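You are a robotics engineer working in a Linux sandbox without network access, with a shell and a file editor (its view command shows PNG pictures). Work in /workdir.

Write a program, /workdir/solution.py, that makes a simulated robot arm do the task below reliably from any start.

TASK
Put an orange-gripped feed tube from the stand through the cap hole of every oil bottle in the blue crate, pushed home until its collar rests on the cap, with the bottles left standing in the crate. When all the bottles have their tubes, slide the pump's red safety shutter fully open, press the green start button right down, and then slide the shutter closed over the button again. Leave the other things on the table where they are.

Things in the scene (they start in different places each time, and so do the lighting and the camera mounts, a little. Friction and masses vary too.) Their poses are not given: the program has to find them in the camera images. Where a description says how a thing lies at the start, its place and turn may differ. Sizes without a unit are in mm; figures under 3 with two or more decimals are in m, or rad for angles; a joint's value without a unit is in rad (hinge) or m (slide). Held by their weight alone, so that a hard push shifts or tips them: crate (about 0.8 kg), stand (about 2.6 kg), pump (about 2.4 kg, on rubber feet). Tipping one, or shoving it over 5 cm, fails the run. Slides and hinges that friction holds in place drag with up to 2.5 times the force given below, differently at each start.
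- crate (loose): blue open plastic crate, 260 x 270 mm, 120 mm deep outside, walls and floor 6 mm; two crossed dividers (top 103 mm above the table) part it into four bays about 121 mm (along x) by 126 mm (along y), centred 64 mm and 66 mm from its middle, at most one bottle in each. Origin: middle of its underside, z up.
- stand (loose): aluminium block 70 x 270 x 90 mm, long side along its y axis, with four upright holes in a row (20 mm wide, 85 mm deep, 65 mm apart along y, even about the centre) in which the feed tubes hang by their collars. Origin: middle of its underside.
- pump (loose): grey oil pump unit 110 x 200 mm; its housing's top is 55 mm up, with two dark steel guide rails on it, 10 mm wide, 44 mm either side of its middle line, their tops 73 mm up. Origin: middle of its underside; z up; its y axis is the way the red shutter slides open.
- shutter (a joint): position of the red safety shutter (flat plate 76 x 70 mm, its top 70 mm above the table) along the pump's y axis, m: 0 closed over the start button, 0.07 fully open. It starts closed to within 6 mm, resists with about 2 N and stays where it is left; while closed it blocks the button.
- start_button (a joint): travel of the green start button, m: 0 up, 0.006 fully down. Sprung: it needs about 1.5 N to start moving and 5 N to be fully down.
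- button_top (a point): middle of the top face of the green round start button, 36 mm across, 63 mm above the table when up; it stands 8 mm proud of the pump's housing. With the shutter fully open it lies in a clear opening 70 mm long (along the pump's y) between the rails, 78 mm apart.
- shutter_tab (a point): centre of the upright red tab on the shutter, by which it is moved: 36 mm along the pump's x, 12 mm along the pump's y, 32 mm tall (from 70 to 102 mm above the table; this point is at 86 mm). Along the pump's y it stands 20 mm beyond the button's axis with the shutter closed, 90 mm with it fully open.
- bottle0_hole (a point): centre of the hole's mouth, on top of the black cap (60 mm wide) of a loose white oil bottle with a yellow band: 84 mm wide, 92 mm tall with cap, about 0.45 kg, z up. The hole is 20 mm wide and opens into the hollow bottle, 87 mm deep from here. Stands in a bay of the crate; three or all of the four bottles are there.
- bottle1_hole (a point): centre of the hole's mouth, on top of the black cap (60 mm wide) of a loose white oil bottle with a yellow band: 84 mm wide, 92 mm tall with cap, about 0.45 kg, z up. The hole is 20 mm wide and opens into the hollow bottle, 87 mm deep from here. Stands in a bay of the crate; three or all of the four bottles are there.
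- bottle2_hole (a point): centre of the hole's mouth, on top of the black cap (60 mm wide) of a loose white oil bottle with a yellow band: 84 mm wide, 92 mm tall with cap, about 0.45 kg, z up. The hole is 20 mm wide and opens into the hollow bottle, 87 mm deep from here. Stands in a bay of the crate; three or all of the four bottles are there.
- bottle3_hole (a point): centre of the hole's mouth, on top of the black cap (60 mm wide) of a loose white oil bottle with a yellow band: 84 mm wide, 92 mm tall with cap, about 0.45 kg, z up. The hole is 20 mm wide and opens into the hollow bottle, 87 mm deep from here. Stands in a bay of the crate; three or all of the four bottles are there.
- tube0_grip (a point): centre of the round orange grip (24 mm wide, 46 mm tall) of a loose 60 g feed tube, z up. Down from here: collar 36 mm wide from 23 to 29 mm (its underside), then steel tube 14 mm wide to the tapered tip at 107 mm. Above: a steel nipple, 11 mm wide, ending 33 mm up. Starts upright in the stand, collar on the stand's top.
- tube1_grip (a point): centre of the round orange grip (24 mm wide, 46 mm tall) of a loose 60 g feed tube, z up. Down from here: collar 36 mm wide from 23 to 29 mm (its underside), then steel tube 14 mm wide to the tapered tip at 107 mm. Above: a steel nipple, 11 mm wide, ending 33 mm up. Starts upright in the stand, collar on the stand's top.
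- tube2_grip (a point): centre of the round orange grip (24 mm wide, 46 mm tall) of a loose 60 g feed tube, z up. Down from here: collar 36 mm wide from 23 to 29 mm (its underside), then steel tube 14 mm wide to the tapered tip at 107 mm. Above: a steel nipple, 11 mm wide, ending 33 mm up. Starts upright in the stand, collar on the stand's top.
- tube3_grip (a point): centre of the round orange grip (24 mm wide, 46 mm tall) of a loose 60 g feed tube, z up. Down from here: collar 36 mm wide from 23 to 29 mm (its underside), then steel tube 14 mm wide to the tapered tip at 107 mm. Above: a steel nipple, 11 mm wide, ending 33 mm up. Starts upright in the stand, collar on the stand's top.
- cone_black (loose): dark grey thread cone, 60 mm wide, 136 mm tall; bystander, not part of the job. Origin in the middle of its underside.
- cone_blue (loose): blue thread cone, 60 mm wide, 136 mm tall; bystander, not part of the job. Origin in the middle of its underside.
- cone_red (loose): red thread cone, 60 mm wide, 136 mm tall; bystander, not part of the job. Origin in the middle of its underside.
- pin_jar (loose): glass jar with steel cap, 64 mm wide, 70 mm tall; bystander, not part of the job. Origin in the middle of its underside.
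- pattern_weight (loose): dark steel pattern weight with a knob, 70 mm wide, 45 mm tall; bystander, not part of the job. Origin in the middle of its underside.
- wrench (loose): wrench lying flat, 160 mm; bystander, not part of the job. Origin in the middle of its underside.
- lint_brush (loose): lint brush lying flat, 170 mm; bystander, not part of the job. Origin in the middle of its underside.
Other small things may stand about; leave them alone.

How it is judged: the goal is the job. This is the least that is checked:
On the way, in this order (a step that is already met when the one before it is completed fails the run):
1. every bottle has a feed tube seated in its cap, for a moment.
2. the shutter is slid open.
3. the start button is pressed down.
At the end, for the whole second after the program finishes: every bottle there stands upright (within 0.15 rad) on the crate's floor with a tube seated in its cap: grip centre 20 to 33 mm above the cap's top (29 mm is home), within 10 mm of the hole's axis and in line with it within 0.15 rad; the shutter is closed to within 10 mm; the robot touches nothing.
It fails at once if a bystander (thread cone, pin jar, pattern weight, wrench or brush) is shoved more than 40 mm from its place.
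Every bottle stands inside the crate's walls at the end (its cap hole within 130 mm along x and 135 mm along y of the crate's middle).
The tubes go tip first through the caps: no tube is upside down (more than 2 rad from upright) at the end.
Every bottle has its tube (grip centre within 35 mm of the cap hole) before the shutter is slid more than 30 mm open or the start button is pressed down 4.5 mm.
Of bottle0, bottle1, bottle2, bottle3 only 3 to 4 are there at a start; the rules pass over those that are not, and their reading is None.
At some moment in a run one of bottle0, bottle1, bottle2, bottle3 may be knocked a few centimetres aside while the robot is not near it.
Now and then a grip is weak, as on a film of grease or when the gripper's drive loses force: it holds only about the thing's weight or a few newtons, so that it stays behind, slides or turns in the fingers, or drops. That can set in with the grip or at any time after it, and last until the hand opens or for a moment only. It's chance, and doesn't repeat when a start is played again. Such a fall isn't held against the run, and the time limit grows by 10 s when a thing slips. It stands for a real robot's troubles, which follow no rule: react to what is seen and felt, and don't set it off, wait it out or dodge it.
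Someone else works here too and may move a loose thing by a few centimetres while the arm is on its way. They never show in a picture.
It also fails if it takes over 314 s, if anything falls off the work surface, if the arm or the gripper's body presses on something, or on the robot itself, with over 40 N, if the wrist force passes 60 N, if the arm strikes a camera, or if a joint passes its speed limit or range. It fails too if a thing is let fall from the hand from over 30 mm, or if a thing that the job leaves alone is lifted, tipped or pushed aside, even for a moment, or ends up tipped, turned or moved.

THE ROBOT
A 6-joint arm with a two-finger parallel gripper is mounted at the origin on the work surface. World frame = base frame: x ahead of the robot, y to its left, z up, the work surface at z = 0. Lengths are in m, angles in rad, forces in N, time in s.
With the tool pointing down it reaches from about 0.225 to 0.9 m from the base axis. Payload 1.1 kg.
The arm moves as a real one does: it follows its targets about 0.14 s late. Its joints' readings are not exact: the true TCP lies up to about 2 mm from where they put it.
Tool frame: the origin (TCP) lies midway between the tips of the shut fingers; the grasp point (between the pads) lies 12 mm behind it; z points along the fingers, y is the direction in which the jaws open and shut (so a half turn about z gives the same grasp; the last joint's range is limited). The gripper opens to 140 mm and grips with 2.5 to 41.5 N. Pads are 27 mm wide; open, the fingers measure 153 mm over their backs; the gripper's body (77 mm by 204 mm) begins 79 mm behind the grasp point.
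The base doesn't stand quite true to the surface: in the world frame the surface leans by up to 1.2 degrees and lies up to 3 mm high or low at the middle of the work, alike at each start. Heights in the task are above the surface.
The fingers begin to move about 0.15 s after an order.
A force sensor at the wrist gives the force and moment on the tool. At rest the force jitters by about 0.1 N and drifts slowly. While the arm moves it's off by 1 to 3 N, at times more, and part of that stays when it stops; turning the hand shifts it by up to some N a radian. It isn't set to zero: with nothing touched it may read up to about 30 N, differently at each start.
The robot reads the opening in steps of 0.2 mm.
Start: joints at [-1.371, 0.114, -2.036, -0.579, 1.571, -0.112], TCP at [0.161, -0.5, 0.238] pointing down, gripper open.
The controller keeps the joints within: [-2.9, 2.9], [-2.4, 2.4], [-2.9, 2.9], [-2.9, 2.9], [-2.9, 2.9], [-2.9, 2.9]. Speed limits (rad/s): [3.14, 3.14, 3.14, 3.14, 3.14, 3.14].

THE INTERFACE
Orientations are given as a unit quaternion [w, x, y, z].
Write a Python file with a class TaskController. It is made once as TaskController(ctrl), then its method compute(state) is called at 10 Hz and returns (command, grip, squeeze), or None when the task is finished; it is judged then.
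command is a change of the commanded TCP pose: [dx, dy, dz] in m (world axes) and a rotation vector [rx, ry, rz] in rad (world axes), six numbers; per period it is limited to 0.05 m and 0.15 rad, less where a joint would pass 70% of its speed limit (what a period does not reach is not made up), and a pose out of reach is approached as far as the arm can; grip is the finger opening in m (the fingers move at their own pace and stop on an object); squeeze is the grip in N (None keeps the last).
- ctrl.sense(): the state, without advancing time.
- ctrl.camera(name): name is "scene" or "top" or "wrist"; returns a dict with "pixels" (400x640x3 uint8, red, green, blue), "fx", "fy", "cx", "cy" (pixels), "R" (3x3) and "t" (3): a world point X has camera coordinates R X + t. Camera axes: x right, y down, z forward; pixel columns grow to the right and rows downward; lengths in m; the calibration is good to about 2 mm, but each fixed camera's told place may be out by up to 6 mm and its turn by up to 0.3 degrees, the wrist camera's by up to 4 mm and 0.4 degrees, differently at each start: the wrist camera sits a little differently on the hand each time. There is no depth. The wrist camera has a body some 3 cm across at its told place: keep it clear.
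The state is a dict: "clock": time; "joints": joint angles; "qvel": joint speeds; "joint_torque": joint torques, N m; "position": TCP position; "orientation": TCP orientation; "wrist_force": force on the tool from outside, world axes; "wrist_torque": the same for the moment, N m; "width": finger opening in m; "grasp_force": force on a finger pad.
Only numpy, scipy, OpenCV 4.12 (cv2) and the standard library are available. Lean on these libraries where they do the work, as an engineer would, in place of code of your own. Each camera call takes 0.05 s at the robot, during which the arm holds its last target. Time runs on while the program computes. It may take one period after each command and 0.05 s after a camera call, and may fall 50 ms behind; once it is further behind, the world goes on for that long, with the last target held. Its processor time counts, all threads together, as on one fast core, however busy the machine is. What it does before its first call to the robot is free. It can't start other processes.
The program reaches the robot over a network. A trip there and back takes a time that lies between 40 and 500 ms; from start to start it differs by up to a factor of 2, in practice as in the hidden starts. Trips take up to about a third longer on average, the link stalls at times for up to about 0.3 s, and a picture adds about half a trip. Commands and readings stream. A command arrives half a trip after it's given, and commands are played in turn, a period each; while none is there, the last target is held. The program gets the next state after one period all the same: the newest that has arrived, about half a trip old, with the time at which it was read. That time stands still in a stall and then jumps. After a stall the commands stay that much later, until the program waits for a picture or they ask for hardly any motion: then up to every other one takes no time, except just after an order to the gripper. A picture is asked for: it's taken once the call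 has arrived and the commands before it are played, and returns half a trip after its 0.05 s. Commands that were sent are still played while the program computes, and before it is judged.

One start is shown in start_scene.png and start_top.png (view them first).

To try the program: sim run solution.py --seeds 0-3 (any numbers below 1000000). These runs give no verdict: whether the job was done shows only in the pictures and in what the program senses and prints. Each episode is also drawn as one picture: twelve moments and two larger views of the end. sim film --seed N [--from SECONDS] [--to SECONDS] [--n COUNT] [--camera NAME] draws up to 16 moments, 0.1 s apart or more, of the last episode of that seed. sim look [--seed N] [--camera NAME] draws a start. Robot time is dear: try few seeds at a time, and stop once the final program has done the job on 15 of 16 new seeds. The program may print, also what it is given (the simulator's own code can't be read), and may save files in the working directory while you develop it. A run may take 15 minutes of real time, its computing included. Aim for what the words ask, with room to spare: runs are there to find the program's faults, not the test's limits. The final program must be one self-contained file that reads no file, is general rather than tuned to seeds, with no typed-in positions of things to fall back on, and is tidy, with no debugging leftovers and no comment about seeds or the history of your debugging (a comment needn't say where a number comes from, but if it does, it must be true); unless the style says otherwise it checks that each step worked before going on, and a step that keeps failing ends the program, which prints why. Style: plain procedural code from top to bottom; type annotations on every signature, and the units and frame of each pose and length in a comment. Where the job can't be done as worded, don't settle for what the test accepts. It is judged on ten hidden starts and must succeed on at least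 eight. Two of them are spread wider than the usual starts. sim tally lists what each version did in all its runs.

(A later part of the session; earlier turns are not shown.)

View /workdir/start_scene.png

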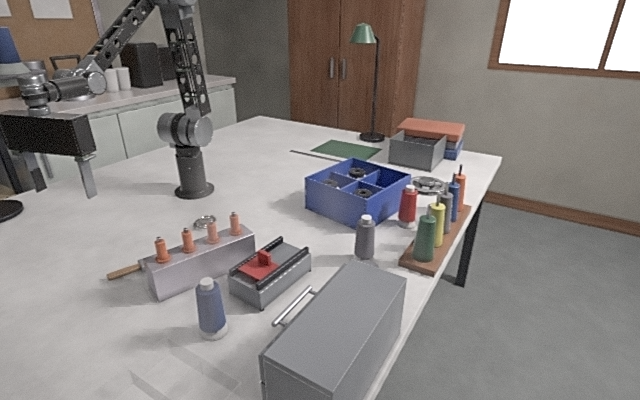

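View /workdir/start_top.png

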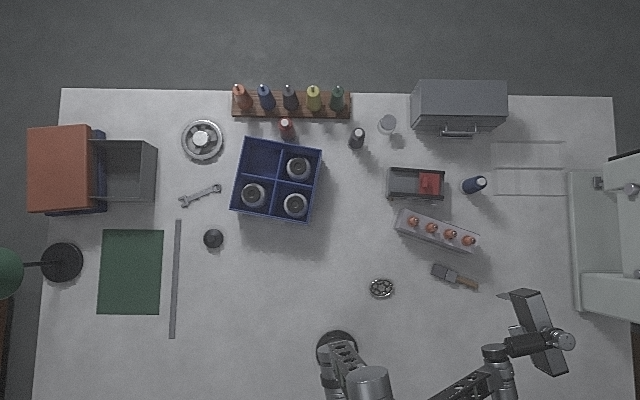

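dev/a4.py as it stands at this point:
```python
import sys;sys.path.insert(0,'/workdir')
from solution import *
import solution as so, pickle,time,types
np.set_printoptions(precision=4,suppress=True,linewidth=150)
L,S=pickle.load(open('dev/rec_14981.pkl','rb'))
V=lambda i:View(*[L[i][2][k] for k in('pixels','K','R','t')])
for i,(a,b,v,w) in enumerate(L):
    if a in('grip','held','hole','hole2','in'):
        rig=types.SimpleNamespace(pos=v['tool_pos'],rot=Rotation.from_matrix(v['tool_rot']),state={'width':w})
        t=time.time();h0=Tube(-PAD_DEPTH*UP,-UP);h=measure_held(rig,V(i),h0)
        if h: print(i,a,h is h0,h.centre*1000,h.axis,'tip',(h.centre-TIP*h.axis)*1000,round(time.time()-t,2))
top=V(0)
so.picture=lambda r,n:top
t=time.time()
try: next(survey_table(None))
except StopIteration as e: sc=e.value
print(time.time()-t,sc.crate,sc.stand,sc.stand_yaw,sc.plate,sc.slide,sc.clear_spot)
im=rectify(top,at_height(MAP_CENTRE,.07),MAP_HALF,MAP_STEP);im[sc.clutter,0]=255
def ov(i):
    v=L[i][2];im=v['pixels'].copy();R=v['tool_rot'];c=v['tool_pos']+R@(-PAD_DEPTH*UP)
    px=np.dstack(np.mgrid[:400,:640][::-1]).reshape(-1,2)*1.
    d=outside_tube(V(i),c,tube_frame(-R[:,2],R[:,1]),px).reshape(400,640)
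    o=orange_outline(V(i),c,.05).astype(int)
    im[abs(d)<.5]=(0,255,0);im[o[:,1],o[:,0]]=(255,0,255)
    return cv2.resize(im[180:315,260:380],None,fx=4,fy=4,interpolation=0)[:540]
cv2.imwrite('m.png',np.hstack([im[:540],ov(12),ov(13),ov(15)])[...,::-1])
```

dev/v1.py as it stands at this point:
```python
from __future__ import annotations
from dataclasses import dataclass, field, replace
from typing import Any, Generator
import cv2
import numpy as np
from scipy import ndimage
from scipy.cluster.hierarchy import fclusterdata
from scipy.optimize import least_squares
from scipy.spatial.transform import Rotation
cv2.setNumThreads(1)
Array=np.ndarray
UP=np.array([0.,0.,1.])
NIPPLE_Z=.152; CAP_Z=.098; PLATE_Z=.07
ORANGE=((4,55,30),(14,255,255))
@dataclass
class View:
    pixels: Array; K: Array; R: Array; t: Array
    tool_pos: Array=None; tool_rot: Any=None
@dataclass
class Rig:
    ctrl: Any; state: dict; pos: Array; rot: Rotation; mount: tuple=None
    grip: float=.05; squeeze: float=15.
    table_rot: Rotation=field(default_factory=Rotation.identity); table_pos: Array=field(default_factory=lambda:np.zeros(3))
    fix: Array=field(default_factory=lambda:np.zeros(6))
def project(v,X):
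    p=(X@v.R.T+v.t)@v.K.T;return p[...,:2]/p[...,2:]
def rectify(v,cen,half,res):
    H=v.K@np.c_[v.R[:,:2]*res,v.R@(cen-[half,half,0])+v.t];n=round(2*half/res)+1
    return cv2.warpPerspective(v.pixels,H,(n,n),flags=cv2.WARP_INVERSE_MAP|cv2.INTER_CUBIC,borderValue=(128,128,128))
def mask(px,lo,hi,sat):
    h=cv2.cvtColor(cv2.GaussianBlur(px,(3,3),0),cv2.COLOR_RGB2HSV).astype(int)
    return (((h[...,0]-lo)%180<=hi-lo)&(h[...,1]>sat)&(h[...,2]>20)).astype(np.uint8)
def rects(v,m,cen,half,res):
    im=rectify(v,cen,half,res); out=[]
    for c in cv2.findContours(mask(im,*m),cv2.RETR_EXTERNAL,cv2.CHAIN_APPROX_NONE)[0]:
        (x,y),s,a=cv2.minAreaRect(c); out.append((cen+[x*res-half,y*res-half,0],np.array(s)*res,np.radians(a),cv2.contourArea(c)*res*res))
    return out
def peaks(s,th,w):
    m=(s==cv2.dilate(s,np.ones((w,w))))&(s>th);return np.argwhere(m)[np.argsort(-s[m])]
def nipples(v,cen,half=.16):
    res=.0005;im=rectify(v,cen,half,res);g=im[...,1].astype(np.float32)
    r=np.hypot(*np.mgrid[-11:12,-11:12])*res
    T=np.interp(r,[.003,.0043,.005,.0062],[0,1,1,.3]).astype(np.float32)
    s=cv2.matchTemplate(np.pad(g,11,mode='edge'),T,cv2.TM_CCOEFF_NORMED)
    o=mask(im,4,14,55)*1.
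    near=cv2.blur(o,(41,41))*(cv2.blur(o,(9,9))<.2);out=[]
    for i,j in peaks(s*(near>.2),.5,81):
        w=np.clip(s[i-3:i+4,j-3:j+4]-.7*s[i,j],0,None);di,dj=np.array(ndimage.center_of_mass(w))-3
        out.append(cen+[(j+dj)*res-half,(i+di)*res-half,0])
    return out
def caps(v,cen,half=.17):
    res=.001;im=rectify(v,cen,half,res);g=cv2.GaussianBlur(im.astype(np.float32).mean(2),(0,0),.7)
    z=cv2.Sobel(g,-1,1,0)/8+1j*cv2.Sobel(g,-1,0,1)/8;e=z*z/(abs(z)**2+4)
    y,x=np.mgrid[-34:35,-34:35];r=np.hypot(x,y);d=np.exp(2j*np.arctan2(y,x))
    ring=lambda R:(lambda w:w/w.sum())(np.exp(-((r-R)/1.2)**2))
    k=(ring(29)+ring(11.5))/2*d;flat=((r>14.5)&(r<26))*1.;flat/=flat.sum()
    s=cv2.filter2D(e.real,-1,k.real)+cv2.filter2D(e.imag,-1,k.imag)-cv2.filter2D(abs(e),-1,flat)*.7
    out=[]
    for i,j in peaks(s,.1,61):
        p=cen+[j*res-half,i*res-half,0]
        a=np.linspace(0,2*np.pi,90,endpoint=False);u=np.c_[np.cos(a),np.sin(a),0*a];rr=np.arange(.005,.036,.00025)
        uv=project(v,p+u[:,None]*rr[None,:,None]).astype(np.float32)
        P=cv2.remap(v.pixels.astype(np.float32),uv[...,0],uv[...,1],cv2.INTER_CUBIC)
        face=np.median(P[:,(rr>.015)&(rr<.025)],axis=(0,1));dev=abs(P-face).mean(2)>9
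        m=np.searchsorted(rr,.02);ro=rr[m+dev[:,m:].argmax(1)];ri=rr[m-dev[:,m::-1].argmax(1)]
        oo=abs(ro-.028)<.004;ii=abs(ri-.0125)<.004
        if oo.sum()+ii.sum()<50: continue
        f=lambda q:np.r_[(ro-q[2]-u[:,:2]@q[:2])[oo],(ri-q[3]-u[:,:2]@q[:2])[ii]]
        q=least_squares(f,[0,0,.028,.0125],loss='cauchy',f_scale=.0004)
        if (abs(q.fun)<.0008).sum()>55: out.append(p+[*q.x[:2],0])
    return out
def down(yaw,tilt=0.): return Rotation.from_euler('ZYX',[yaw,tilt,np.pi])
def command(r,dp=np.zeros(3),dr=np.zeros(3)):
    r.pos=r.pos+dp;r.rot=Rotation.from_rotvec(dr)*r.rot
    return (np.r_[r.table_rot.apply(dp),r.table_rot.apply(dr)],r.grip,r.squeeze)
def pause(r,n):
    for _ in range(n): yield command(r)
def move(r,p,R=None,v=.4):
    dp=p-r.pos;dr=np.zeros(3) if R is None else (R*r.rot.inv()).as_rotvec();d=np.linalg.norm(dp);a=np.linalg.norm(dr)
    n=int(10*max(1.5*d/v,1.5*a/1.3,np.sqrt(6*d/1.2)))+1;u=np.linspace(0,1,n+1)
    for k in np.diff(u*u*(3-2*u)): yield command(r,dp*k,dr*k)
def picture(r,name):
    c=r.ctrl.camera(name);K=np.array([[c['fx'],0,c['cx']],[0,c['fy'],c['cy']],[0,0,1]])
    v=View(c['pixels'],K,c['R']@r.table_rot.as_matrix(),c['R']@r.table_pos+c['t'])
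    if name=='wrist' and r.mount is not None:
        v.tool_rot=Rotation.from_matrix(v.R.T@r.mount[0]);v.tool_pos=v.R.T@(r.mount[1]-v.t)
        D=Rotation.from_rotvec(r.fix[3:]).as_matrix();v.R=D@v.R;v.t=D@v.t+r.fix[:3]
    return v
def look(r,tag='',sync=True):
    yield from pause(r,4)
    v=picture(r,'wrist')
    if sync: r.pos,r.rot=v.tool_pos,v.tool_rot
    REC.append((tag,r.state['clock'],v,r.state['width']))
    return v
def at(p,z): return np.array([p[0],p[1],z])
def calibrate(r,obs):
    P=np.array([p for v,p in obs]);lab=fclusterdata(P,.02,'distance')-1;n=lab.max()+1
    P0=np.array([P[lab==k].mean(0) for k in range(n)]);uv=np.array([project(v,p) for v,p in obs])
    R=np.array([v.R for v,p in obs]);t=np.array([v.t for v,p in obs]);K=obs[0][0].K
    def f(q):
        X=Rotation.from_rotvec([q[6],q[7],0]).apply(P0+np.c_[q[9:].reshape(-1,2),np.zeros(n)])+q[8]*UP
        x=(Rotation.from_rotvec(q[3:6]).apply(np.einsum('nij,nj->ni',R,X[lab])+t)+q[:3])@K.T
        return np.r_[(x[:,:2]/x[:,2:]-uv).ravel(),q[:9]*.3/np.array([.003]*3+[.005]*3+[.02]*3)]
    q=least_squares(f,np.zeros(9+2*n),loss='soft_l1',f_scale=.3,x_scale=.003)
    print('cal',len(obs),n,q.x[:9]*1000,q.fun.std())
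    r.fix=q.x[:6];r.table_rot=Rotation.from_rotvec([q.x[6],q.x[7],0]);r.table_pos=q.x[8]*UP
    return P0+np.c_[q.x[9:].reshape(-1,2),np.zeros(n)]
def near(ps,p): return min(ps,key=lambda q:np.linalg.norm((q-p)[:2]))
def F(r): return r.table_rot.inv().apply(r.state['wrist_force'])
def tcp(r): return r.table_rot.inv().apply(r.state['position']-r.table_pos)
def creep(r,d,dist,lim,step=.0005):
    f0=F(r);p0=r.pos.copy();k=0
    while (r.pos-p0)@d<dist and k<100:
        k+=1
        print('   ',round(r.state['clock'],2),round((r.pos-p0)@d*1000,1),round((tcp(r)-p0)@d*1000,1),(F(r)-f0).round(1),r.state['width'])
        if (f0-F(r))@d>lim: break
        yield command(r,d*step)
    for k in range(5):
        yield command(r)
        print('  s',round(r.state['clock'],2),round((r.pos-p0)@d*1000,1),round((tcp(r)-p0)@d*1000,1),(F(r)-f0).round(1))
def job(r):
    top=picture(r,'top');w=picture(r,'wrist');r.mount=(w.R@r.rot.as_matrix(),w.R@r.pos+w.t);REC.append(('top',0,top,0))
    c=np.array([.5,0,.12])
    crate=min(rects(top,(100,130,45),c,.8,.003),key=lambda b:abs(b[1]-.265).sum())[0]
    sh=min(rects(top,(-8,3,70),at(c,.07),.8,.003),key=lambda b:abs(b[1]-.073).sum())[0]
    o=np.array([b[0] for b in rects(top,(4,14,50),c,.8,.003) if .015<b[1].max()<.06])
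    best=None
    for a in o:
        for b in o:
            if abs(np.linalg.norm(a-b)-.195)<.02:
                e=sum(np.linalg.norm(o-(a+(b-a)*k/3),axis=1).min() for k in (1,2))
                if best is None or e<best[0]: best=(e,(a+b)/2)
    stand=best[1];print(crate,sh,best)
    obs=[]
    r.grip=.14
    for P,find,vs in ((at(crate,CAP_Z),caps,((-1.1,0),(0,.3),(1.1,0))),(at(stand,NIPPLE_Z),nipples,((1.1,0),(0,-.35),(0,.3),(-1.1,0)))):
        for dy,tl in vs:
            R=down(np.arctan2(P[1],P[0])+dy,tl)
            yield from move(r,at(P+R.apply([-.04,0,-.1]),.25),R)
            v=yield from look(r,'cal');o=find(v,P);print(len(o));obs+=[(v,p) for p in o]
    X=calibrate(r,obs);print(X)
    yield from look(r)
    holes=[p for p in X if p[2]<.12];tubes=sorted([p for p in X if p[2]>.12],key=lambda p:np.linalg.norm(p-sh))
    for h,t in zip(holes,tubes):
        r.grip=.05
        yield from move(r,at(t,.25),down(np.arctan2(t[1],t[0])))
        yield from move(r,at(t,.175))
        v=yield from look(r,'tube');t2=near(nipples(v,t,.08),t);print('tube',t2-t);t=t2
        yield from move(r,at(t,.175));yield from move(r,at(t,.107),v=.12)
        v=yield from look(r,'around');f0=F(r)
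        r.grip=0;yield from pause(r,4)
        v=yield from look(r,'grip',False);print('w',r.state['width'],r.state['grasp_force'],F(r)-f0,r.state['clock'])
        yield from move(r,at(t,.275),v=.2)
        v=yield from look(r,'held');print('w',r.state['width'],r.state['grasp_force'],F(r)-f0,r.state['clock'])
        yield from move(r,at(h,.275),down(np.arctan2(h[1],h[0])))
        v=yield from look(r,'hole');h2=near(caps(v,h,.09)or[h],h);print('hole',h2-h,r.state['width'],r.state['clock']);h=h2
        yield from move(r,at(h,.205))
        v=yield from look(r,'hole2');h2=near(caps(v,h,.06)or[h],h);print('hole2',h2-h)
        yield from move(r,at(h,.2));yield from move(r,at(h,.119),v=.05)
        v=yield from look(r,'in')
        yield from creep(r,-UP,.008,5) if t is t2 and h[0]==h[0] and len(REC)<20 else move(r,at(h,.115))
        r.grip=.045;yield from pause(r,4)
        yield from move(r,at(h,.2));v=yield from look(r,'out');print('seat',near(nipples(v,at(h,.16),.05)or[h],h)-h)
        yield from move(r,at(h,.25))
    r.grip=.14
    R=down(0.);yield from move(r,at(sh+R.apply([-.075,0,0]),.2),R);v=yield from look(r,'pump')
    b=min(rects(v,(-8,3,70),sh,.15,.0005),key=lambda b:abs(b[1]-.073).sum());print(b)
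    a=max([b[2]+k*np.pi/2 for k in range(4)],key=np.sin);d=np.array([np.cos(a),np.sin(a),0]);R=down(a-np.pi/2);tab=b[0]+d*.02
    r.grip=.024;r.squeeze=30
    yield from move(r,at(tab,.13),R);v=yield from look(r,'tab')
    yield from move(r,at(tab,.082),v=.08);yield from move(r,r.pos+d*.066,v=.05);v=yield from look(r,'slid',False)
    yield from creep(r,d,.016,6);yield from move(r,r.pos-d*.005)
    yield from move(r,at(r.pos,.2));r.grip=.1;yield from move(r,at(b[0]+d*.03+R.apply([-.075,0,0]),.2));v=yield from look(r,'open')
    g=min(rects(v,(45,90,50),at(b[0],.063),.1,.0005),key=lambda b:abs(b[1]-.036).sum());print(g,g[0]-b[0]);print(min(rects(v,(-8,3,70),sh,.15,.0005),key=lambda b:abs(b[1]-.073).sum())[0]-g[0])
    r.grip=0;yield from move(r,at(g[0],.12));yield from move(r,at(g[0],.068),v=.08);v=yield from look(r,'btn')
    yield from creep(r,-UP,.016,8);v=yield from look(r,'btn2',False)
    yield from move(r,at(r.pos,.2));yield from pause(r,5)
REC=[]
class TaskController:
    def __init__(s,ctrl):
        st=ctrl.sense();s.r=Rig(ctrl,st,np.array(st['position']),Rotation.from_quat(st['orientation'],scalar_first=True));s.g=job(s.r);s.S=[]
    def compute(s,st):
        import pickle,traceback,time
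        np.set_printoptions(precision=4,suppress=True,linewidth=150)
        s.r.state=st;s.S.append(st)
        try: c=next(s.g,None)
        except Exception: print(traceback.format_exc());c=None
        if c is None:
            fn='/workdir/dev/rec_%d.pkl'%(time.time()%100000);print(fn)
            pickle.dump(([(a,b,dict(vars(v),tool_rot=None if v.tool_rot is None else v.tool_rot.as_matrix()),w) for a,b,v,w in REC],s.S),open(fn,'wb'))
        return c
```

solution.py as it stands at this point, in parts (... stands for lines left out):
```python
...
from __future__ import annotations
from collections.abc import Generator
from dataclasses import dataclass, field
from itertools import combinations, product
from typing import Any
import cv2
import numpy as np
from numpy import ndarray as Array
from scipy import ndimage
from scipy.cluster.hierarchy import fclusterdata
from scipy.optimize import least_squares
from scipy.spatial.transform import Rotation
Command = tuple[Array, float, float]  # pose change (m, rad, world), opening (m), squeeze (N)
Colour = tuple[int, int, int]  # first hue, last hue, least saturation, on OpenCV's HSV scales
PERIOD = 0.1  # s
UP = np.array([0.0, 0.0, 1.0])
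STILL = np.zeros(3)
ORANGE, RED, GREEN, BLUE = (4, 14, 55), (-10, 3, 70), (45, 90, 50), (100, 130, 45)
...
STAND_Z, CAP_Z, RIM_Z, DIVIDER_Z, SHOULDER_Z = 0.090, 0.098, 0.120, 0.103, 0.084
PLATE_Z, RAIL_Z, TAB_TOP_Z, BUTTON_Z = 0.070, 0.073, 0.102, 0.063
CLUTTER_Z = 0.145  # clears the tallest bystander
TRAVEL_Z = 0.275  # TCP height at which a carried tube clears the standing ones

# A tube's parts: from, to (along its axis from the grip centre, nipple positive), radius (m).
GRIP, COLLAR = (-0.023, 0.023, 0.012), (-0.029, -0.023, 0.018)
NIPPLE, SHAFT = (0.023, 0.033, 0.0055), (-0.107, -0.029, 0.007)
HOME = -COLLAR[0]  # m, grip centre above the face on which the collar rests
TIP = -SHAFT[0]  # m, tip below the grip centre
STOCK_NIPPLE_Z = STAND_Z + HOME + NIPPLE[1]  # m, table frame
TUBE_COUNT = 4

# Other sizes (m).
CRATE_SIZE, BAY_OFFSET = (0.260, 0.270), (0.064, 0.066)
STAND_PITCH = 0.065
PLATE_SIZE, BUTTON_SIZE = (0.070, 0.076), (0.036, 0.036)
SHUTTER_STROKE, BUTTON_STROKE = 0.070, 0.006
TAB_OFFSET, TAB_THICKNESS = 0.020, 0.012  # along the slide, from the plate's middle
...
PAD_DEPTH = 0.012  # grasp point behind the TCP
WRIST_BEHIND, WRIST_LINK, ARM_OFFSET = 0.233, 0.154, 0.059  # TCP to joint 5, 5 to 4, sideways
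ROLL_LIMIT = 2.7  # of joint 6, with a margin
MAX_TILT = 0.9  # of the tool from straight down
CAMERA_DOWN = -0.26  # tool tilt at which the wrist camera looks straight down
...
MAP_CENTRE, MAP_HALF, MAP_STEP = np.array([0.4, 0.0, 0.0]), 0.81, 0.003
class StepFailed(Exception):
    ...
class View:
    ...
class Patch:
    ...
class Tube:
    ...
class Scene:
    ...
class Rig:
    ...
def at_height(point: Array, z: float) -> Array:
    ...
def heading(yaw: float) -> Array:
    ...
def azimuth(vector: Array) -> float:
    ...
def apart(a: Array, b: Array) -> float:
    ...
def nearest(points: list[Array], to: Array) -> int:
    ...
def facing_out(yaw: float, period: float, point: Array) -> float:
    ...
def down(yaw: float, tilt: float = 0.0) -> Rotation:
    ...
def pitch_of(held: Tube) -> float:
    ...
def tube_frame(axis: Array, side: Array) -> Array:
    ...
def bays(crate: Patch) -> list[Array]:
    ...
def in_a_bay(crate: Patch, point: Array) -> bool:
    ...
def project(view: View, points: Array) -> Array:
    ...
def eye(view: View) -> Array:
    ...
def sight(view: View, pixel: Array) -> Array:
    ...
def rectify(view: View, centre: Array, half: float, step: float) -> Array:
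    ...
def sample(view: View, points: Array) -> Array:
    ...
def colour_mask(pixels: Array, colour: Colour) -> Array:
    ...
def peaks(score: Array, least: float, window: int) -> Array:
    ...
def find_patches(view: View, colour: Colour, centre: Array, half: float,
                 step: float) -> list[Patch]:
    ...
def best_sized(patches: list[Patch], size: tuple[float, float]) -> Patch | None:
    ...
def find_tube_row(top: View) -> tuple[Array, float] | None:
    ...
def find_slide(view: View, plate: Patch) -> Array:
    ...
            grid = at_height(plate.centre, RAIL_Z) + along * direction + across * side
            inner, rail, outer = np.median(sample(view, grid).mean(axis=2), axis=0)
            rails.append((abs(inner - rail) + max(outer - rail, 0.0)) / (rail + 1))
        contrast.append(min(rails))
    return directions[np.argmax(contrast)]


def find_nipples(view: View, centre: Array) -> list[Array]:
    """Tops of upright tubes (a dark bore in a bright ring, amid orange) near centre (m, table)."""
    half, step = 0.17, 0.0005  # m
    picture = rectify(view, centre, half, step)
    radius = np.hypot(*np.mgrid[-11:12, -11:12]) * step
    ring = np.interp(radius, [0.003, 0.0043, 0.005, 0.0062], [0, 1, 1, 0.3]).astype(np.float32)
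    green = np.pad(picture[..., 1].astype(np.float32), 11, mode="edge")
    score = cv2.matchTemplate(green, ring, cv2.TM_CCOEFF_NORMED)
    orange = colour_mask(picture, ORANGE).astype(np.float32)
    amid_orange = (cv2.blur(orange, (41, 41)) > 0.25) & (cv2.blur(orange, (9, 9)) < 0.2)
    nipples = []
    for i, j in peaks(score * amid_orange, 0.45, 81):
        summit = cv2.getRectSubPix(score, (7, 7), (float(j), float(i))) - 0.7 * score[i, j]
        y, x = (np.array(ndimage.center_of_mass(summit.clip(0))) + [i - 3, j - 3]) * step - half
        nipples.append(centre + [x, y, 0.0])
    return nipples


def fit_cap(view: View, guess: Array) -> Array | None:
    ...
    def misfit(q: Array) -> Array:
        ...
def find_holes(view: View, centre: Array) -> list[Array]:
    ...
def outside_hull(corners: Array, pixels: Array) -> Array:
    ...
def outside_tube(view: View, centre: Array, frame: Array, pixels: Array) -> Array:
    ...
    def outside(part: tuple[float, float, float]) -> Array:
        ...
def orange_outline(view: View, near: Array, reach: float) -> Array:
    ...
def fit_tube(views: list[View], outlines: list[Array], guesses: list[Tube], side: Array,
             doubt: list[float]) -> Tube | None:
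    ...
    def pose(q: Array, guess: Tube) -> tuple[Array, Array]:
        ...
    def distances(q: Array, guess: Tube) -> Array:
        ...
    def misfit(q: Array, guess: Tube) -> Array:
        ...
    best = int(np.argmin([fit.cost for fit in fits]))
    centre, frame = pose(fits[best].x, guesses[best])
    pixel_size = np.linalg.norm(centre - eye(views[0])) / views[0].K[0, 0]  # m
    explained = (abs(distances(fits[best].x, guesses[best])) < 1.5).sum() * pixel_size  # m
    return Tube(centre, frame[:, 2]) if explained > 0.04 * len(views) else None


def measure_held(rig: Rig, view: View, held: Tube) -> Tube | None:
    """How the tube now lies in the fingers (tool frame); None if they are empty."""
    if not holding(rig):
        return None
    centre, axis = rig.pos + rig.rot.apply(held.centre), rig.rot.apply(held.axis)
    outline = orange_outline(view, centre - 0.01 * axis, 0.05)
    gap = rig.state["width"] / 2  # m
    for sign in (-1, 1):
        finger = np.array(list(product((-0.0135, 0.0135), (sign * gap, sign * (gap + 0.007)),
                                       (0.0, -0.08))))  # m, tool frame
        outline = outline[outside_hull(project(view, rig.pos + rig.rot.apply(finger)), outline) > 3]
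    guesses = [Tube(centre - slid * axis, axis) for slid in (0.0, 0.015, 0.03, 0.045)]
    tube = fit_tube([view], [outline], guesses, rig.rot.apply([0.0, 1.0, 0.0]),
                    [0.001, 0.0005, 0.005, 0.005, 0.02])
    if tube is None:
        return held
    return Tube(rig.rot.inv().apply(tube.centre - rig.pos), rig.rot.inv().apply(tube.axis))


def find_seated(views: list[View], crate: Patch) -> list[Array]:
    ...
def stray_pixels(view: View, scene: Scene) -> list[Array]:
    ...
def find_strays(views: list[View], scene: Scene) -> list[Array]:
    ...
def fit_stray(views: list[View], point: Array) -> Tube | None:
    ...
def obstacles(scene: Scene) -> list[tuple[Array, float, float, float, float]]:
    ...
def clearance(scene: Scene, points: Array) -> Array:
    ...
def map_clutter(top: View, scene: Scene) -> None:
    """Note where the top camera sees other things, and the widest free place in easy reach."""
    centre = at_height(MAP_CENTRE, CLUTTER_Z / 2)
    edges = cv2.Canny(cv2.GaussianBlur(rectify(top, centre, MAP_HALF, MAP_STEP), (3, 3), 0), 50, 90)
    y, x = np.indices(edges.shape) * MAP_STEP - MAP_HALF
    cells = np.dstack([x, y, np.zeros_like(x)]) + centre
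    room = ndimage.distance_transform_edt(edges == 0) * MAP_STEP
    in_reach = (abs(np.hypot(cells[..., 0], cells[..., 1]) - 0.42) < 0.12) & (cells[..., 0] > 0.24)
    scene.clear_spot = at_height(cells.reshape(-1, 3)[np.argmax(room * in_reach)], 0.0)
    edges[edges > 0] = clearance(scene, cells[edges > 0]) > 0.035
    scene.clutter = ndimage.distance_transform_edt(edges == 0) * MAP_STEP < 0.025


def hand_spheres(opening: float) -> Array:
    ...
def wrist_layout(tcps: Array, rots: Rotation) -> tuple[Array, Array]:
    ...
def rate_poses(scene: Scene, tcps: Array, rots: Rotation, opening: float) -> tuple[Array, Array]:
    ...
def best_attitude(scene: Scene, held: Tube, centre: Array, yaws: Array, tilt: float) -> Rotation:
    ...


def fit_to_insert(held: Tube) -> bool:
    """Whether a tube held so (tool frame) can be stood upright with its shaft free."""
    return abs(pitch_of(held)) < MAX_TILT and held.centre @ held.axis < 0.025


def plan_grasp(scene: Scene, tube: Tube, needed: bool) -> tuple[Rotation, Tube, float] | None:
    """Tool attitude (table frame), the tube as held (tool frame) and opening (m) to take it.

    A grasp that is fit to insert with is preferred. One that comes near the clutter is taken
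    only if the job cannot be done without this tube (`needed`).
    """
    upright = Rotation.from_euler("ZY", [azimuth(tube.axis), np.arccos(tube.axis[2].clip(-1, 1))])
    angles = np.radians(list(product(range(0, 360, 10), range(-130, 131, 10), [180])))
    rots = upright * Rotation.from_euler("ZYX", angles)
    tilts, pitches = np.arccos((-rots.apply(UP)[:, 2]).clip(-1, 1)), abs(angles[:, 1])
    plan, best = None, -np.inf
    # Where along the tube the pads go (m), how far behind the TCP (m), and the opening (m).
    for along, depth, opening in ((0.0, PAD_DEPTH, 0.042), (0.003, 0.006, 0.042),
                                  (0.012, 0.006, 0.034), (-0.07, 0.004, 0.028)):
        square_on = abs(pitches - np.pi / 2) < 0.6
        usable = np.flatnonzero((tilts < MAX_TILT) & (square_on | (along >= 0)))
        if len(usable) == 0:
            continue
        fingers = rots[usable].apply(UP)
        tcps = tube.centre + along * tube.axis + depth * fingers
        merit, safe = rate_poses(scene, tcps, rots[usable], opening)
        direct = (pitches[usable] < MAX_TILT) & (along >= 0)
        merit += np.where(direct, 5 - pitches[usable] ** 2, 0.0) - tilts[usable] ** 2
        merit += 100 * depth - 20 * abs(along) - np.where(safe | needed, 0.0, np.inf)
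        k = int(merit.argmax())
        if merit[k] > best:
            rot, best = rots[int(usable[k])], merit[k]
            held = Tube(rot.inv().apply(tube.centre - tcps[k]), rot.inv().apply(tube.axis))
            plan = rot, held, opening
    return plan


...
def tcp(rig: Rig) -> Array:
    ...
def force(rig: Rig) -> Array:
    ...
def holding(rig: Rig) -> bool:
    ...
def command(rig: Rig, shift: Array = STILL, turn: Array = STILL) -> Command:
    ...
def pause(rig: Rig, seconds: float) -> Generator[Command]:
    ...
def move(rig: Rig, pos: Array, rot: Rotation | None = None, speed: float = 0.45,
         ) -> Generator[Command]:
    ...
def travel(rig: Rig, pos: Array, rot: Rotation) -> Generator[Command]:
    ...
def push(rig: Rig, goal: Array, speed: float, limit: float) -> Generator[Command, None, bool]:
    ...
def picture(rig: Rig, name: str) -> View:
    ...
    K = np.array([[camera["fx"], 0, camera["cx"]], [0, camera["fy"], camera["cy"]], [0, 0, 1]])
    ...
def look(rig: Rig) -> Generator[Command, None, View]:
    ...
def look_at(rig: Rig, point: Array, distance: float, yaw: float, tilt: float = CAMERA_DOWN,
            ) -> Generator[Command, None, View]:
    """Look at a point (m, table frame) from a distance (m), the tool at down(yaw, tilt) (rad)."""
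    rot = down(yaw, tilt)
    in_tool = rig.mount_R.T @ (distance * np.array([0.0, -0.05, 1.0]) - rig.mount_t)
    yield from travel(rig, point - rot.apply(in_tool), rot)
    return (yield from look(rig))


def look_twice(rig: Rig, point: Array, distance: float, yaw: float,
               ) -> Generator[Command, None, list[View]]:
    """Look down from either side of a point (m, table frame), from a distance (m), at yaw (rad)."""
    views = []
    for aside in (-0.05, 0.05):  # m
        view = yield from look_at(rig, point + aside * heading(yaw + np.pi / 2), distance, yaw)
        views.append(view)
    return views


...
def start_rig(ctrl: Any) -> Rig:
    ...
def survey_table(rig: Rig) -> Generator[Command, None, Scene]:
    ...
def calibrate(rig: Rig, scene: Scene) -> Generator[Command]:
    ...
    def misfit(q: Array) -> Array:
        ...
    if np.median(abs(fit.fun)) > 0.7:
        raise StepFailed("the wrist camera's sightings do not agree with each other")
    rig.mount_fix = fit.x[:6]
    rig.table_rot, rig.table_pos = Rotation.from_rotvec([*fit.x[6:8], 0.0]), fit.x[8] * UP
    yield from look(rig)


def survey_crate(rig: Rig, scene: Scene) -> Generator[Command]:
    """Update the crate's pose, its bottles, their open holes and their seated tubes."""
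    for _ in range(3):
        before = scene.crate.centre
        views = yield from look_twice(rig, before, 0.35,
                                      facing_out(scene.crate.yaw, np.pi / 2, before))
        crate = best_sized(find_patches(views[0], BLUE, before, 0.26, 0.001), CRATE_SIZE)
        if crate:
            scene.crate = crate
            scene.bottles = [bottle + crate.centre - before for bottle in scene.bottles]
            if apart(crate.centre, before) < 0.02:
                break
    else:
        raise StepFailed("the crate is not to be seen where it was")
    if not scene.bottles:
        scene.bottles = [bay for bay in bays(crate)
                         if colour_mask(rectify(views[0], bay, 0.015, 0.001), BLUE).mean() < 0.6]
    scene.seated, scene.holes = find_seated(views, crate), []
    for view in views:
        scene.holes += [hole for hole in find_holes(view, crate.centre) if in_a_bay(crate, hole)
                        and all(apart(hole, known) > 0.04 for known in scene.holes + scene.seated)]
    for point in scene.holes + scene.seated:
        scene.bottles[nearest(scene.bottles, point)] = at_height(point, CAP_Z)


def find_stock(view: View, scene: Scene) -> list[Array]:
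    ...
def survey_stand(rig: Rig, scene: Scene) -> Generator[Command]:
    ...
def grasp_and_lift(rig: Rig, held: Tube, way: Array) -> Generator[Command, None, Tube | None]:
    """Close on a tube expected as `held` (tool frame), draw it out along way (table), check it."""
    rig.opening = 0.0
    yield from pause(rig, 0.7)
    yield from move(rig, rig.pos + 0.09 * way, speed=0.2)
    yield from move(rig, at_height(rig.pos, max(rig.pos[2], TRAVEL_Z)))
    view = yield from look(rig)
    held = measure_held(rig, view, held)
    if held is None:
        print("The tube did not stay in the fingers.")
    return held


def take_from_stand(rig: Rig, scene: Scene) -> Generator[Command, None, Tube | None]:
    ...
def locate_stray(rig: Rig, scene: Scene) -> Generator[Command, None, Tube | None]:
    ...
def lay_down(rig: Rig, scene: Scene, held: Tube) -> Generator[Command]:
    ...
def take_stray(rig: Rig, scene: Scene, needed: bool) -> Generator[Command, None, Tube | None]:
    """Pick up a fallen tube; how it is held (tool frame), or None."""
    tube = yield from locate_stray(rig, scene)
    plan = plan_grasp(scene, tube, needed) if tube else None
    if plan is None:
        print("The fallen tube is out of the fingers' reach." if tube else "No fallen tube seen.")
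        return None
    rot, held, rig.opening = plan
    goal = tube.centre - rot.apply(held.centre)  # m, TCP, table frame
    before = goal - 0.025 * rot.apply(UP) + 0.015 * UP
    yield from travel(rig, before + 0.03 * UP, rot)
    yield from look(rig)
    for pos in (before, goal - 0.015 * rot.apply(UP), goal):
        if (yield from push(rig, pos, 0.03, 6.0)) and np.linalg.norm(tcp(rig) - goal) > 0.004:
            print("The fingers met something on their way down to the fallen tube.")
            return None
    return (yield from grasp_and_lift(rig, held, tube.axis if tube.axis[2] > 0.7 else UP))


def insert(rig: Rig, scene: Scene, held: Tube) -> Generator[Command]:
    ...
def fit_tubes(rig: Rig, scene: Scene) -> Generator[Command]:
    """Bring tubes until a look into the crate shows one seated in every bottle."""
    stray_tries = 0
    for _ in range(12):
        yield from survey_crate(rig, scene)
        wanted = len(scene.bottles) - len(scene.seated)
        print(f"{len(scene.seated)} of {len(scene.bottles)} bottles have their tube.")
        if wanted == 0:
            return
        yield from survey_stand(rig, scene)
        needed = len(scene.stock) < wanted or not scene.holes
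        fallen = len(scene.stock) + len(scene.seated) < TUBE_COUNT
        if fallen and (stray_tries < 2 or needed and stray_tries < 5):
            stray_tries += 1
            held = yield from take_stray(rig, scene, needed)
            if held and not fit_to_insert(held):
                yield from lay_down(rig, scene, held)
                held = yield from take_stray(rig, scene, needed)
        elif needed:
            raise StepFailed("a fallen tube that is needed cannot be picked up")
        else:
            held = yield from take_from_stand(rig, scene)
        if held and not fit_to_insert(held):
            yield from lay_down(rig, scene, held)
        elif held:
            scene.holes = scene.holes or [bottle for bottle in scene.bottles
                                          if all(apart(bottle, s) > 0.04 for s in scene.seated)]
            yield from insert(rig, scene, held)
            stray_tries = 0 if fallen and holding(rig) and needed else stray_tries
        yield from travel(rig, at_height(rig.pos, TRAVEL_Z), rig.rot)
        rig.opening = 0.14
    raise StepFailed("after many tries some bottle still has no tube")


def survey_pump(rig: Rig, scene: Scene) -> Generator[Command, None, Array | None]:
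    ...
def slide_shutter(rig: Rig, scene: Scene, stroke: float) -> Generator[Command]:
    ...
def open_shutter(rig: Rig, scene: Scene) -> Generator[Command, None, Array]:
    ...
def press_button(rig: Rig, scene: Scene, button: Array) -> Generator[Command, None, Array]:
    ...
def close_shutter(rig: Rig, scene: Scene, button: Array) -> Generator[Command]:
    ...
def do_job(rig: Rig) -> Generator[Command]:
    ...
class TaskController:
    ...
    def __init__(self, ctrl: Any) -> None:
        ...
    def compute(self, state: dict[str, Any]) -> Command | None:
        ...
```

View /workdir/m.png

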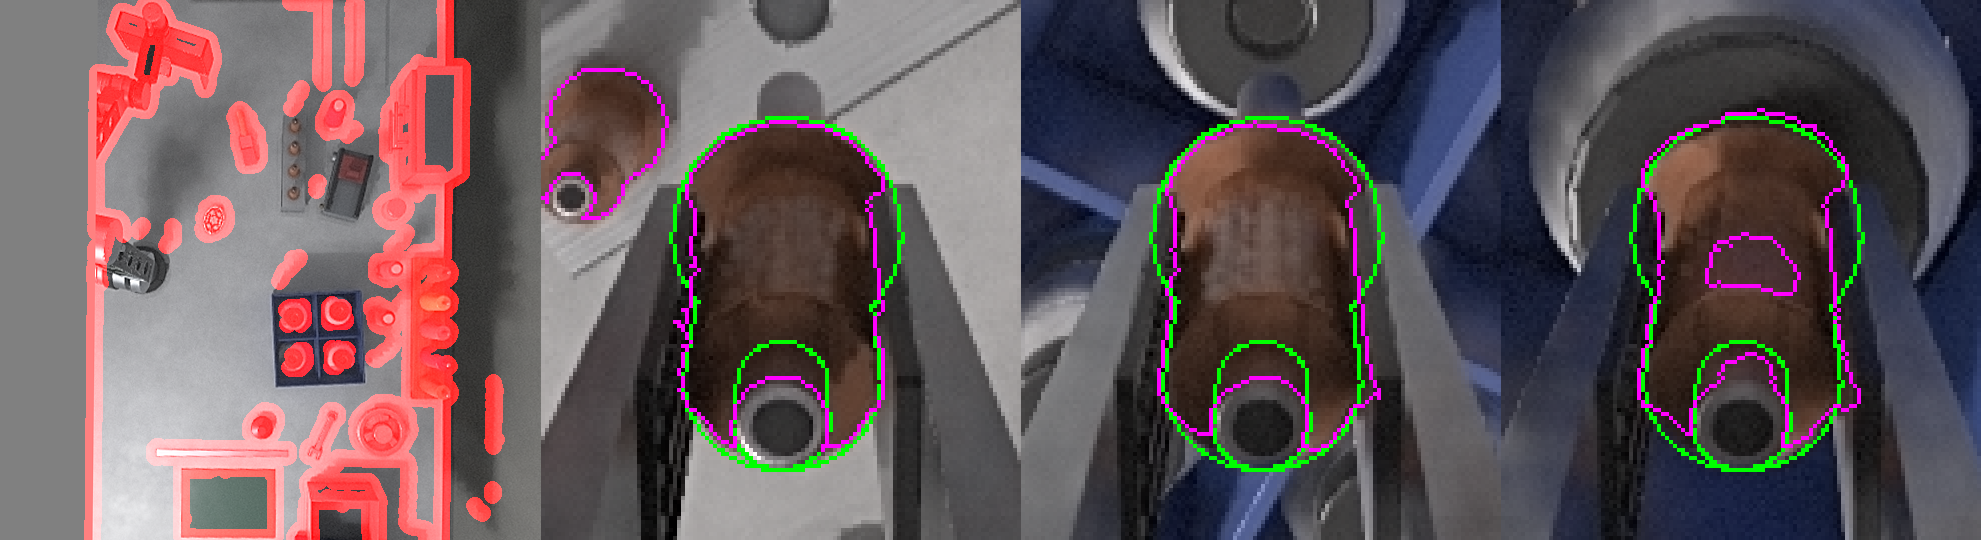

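```bash
cd /workdir; python3 - <<'E'
s=open('solution.py').read()
def rep(a,b):
    global s
    assert s.count(a)==1,(s.count(a),a)
    s=s.replace(a,b)
rep("NIPPLE, SHAFT = (0.023, 0.033, 0.0055), (-0.107, -0.029, 0.007)",
"SHAFT = (-0.107, -0.029, 0.007)\nNIPPLE = (0.032, 0.033, 0.0055)  # only its top: its side mirrors the grip's orange")
rep('''def find_nipples(view: View, centre: Array) -> list[Array]:
    """Tops of upright tubes (a dark bore in a bright ring, amid orange) near centre (m, table)."""
    half, step = 0.17, 0.0005  # m''','''def find_nipples(view: View, centre: Array, half: float = 0.17) -> list[Array]:
    """Tops of upright tubes (a bright ring amid orange) within centre +- half (m, table frame)."""
    step = 0.0005  # m''')
rep('''    outline = orange_outline(view, centre - 0.01 * axis, 0.05)
''','''    jaws = rig.rot.apply([0.0, 1.0, 0.0])
    from_nipple = View(view.pixels, view.K, view.R @ tube_frame(axis, jaws),
                       view.R @ (centre + NIPPLE[1] * axis) + view.t)
    if any(np.linalg.norm(error) < 0.0015 for error in find_nipples(from_nipple, STILL, 0.02)):
        return held
    outline = orange_outline(view, centre - 0.01 * axis, 0.05)
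''')
rep('''guesses, rig.rot.apply([0.0, 1.0, 0.0]),
                    [0.001,''','''guesses, jaws, [0.001,''')
rep('''    room = ndimage.distance_transform_edt(edges == 0) * MAP_STEP
''','''    known = (clearance(scene, cells) < 0.03) | (apart_from_crate < 0.14)
    room = ndimage.distance_transform_edt((edges == 0) & ~known) * MAP_STEP
''')
rep('''    known = (clearance''','''    apart_from_crate = np.linalg.norm((cells - scene.crate.centre)[..., :2], axis=2)
    known = (clearance''')
rep('''    edges[edges > 0] = clearance(scene, cells[edges > 0]) > 0.035
    scene.clutter = ndimage.distance_transform_edt(edges == 0) * MAP_STEP < 0.025''','''    scene.clutter = ndimage.distance_transform_edt((edges == 0) | known) * MAP_STEP < 0.025''')
open('solution.py','w').write(s)
E
python3 dev/a4.py
cat > dev/rec.py <<'E'

# ---- development recorder
import pickle as _pk, time as _tm, traceback as _tb, sys as _sys
np.set_printoptions(precision=4,suppress=True,linewidth=170)
_REC=[];_S=[];_G={}
def _wrapgen(name,show):
    f=globals()[name]
    def g(*a,**k):
        r=yield from f(*a,**k); show(r,a); return r
    globals()[name]=g
def _wrap(name,show):
    f=globals()[name]
    def g(*a,**k):
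        t=_tm.process_time();r=f(*a,**k); show(r,a,_tm.process_time()-t); return r
    globals()[name]=g
def _t(): return round(_G['rig'].state['clock'],1)
def _onlook(v,a):
    r=a[0];fr=_sys._getframe(2);names=[]
    while fr and len(names)<2:
        if fr.f_code.co_name not in('g','look_at','look_twice'): names.append(fr.f_code.co_name)
        fr=fr.f_back
    _REC.append((names[0],_t(),dict(vars(v),tool_pos=r.pos.copy(),tool_rot=r.rot.as_matrix()),r.state['width']))
_wrapgen('look',_onlook)
_wrapgen('calibrate',lambda r,a:print('  cal',a[0].mount_fix*1000,a[0].table_rot.as_rotvec()*1000,a[0].table_pos*1000,_t()))
_wrapgen('survey_crate',lambda r,a:(_G.update(scene=a[1]),print('  crate',_t(),'holes',len(a[1].holes),'seated z',np.array([p[2] for p in a[1].seated]))))
_wrapgen('push',lambda r,a:print('  push',_t(),r,'err',(tcp(a[0])-a[1])*1000,a[2:]) if r or _G.get('v') else None)
_wrap('measure_held',lambda r,a,t:print('  held',_t(),'w',a[0].state['width'],None if r is None else (r.centre*1000,round(pitch_of(r),3),'was',a[2].centre*1000,round(pitch_of(a[2]),3))) if r is not a[2] else None)
_wrap('fit_stray',lambda r,a,t:print('  stray',_t(),a[1],r,round(t,2)))
_wrap('plan_grasp',lambda r,a,t:(print('  plan',None if r is None else (r[0].apply(UP),r[1].centre,round(pitch_of(r[1]),2),r[2]),round(t,2))))
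_wrap('picture',lambda r,a,t:_REC.append(('top',0,vars(r),0)) if a[1]=='top' else None)
_Base=TaskController
class TaskController(_Base):
    def compute(s,st):
        _G['rig']=s.rig;_S.append(st)
        try: c=_Base.compute(s,st)
        except Exception: print(_tb.format_exc());c=None
        if c is not None and 'inject' in globals(): c=inject(s.rig,st,c)
        if c is None or st['clock']>312:
            fn='/workdir/dev/rec_%d.pkl'%(_tm.time()*10%1000000);print(fn)
            _pk.dump((_REC,_S),open(fn,'wb'));return None
        return c
E
cat solution.py dev/rec.py > dev/d.py; sim run dev/d.py --seeds 1-2
```

```text
11 grip True [ -0.  -0. -12.] [-0. -0. -1.] tip [ 0.  0. 95.] 0.01
12 held True [ -0.  -0. -12.] [-0. -0. -1.] tip [ 0.  0. 95.] 0.0
13 hole True [ -0.  -0. -12.] [-0. -0. -1.] tip [ 0.  0. 95.] 0.0
14 hole2 True [ -0.  -0. -12.] [-0. -0. -1.] tip [ 0.  0. 95.] 0.0
15 in True [ -0.  -0. -12.] [-0. -0. -1.] tip [ 0.  0. 95.] 0.0
19 grip True [ -0.  -0. -12.] [-0. -0. -1.] tip [ 0.  0. 95.] 0.0
20 held True [ -0.  -0. -12.] [-0. -0. -1.] tip [ 0.  0. 95.] 0.0
21 hole True [ -0.  -0. -12.] [-0. -0. -1.] tip [ 0.  0. 95.] 0.0
22 hole2 True [ -0.  -0. -12.] [-0. -0. -1.] tip [ 0.  0. 95.] 0.0
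23 in True [ -0.  -0. -12.] [-0. -0. -1.] tip [ 0.  0. 95.] 0.0
27 grip True [ -0.  -0. -12.] [-0. -0. -1.] tip [ 0.  0. 95.] 0.0
28 held True [ -0.  -0. -12.] [-0. -0. -1.] tip [ 0.  0. 95.] 0.0
35 grip True [ -0.  -0. -12.] [-0. -0. -1.] tip [ 0.  0. 95.] 0.0
36 held True [ -0.  -0. -12.] [-0. -0. -1.] tip [ 0.  0. 95.] 0.0
37 hole False [-2.4053 -0.3996 -7.6078] [ 0.0111  0.0051 -0.9999] tip [-3.5879 -0.9445 99.3843] 0.13
38 hole2 False [-1.8336 -0.4005 -7.504 ] [-0.0017  0.0051 -1.    ] tip [-1.6567 -0.9506 99.4944] 0.11
39 in True [ -0.  -0. -12.] [-0. -0. -1.] tip [ 0.  0. 95.] 0.0
0.23300623893737793 Patch(centre=array([0.5402, 0.1978, 0.12  ]), size=array([0.261 , 0.2696]), yaw=np.float64(3.094009554919184)) [ 0.4685 -0.3145  0.152 ] 0.020898256152368733 [ 0.6477 -0.3052  0.07  ] [-0.2425  0.9701  0.    ] [0.241 0.33  0.   ]
seed 1: ran (146.39 s, 0.53 s of it while the program computed)
  peaks (forces smoothed over 0.04 s; joint_speed as a share of its limit): {'wrist_N': 22.38, 'joint_speed': 0.65}; upsets: ['bottle2 knocked at 39.3 s']
  printed:
      cal [-2.4956  0.0422 -0.0418 -2.0692 -2.5332 -0.5115] [-6.0743 -5.9948  0.    ] [-0.     -0.     -5.7695] 16.1
      crate 20.0 holes 4 seated z []
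    0 of 4 bottles have their tube.
      held 29.8 w 0.02365 (array([-0.9675, -0.5801, -8.5654]), -0.02, 'was', array([ -0.,  -0., -12.]), 0.0)
      held 32.5 w 0.02365 (array([-2.8661, -0.4625, -4.8765]), -0.003, 'was', array([-0.9675, -0.5801, -8.5654]), -0.02)
      crate 43.0 holes 3 seated z [0.1287]
    1 of 4 bottles have their tube.
      held 52.9 w 0.02365 (array([-1.7724, -0.6541, -7.0406]), -0.007, 'was', array([ -0.,  -0., -12.]), 0.0)
      crate 65.8 holes 2 seated z [0.1283 0.1294]
    2 of 4 bottles have their tube.
      held 76.0 w 0.02365 (array([-1.0815, -0.5204, -8.9931]), -0.026, 'was', array([ -0.,  -0., -12.]), 0.0)
      held 78.2 w 0.02365 (array([-1.4687,  0.0132, -9.1779]), -0.015, 'was', array([-1.0815, -0.5204, -8.9931]), -0.026)
      push 83.3 True err [1.2737 0.8625 2.0572] (0.008, 3.0)
      crate 88.8 holes 1 seated z [0.1264 0.1291 0.1262]
    3 of 4 bottles have their tube.
      held 98.9 w 0.02365 (array([-2.8322, -0.7172, -5.0967]), 0.005, 'was', array([ -0.,  -0., -12.]), 0.0)
      crate 111.8 holes 0 seated z [0.1281 0.129  0.1247 0.1305]
    4 of 4 bottles have their tube.
      push 122.1 True err [-1.3938 -5.1652 -0.7226] (0.006, 2.5)
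    The shutter is 69.9 mm open.
      push 131.1 True err [-0.218   0.0374  6.4815] (0.005, 8.0)
    The button bottomed 6.6 mm down.
      push 142.2 True err [-0.2857  2.1009 -1.1817] (0.006, 2.5)
    The shutter is closed to within 0.2 mm.
    Done.
    /workdir/dev/rec_159634.pkl
seed 2: ran (131.11 s, 0.28 s of it while the program computed)
  peaks (forces smoothed over 0.04 s; joint_speed as a share of its limit): {'wrist_N': 20.47, 'joint_speed': 0.63}; upsets: ['bottle3 knocked at 49.6 s']
  printed:
      cal [-0.0564  1.3516 -0.017  -0.3175  2.5697 -0.1595] [ -7.1174 -12.6232   0.    ] [-0.     -0.     -8.9417] 17.1
      crate 21.5 holes 3 seated z []
    0 of 3 bottles have their tube.
      held 32.3 w 0.02365 (array([ -1.0736,  -0.2807, -11.0687]), -0.036, 'was', array([ -0.,  -0., -12.]), 0.0)
      push 40.4 True err [1.1479 1.0295 3.9307] (0.008, 3.0)
      crate 46.3 holes 2 seated z [0.1277]
    1 of 3 bottles have their tube.
      held 56.9 w 0.02365 (array([-1.937 , -0.2905, -8.5706]), -0.026, 'was', array([ -0.,  -0., -12.]), 0.0)
      held 59.3 w 0.02365 (array([-3.5113, -0.6475, -4.2771]), -0.006, 'was', array([-1.937 , -0.2905, -8.5706]), -0.026)
      crate 70.7 holes 1 seated z [0.1285 0.1277]
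    2 of 3 bottles have their tube.
      held 81.3 w 0.02365 (array([ -0.7767,  -0.2295, -11.835 ]), -0.033, 'was', array([ -0.,  -0., -12.]), 0.0)
      push 89.2 True err [1.7075 0.7097 4.1263] (0.008, 3.0)
      crate 95.0 holes 0 seated z [0.1283 0.1276 0.1275]
    3 of 3 bottles have their tube.
      push 105.7 True err [-2.7432 -5.2715 -1.3049] (0.006, 2.5)
    The shutter is 69.0 mm open.
      push 115.1 True err [-0.162  -0.0118  5.8699] (0.005, 8.0)
    The button bottomed 7.3 mm down.
    The shutter is closed to within 2.0 mm.
    Done.
    /workdir/dev/rec_159434.pkl
seed 1 drawn, picture: /workdir/pics/film_5_1.png
seed 2 drawn, picture: /workdir/pics/film_5_2.png
2 run
```

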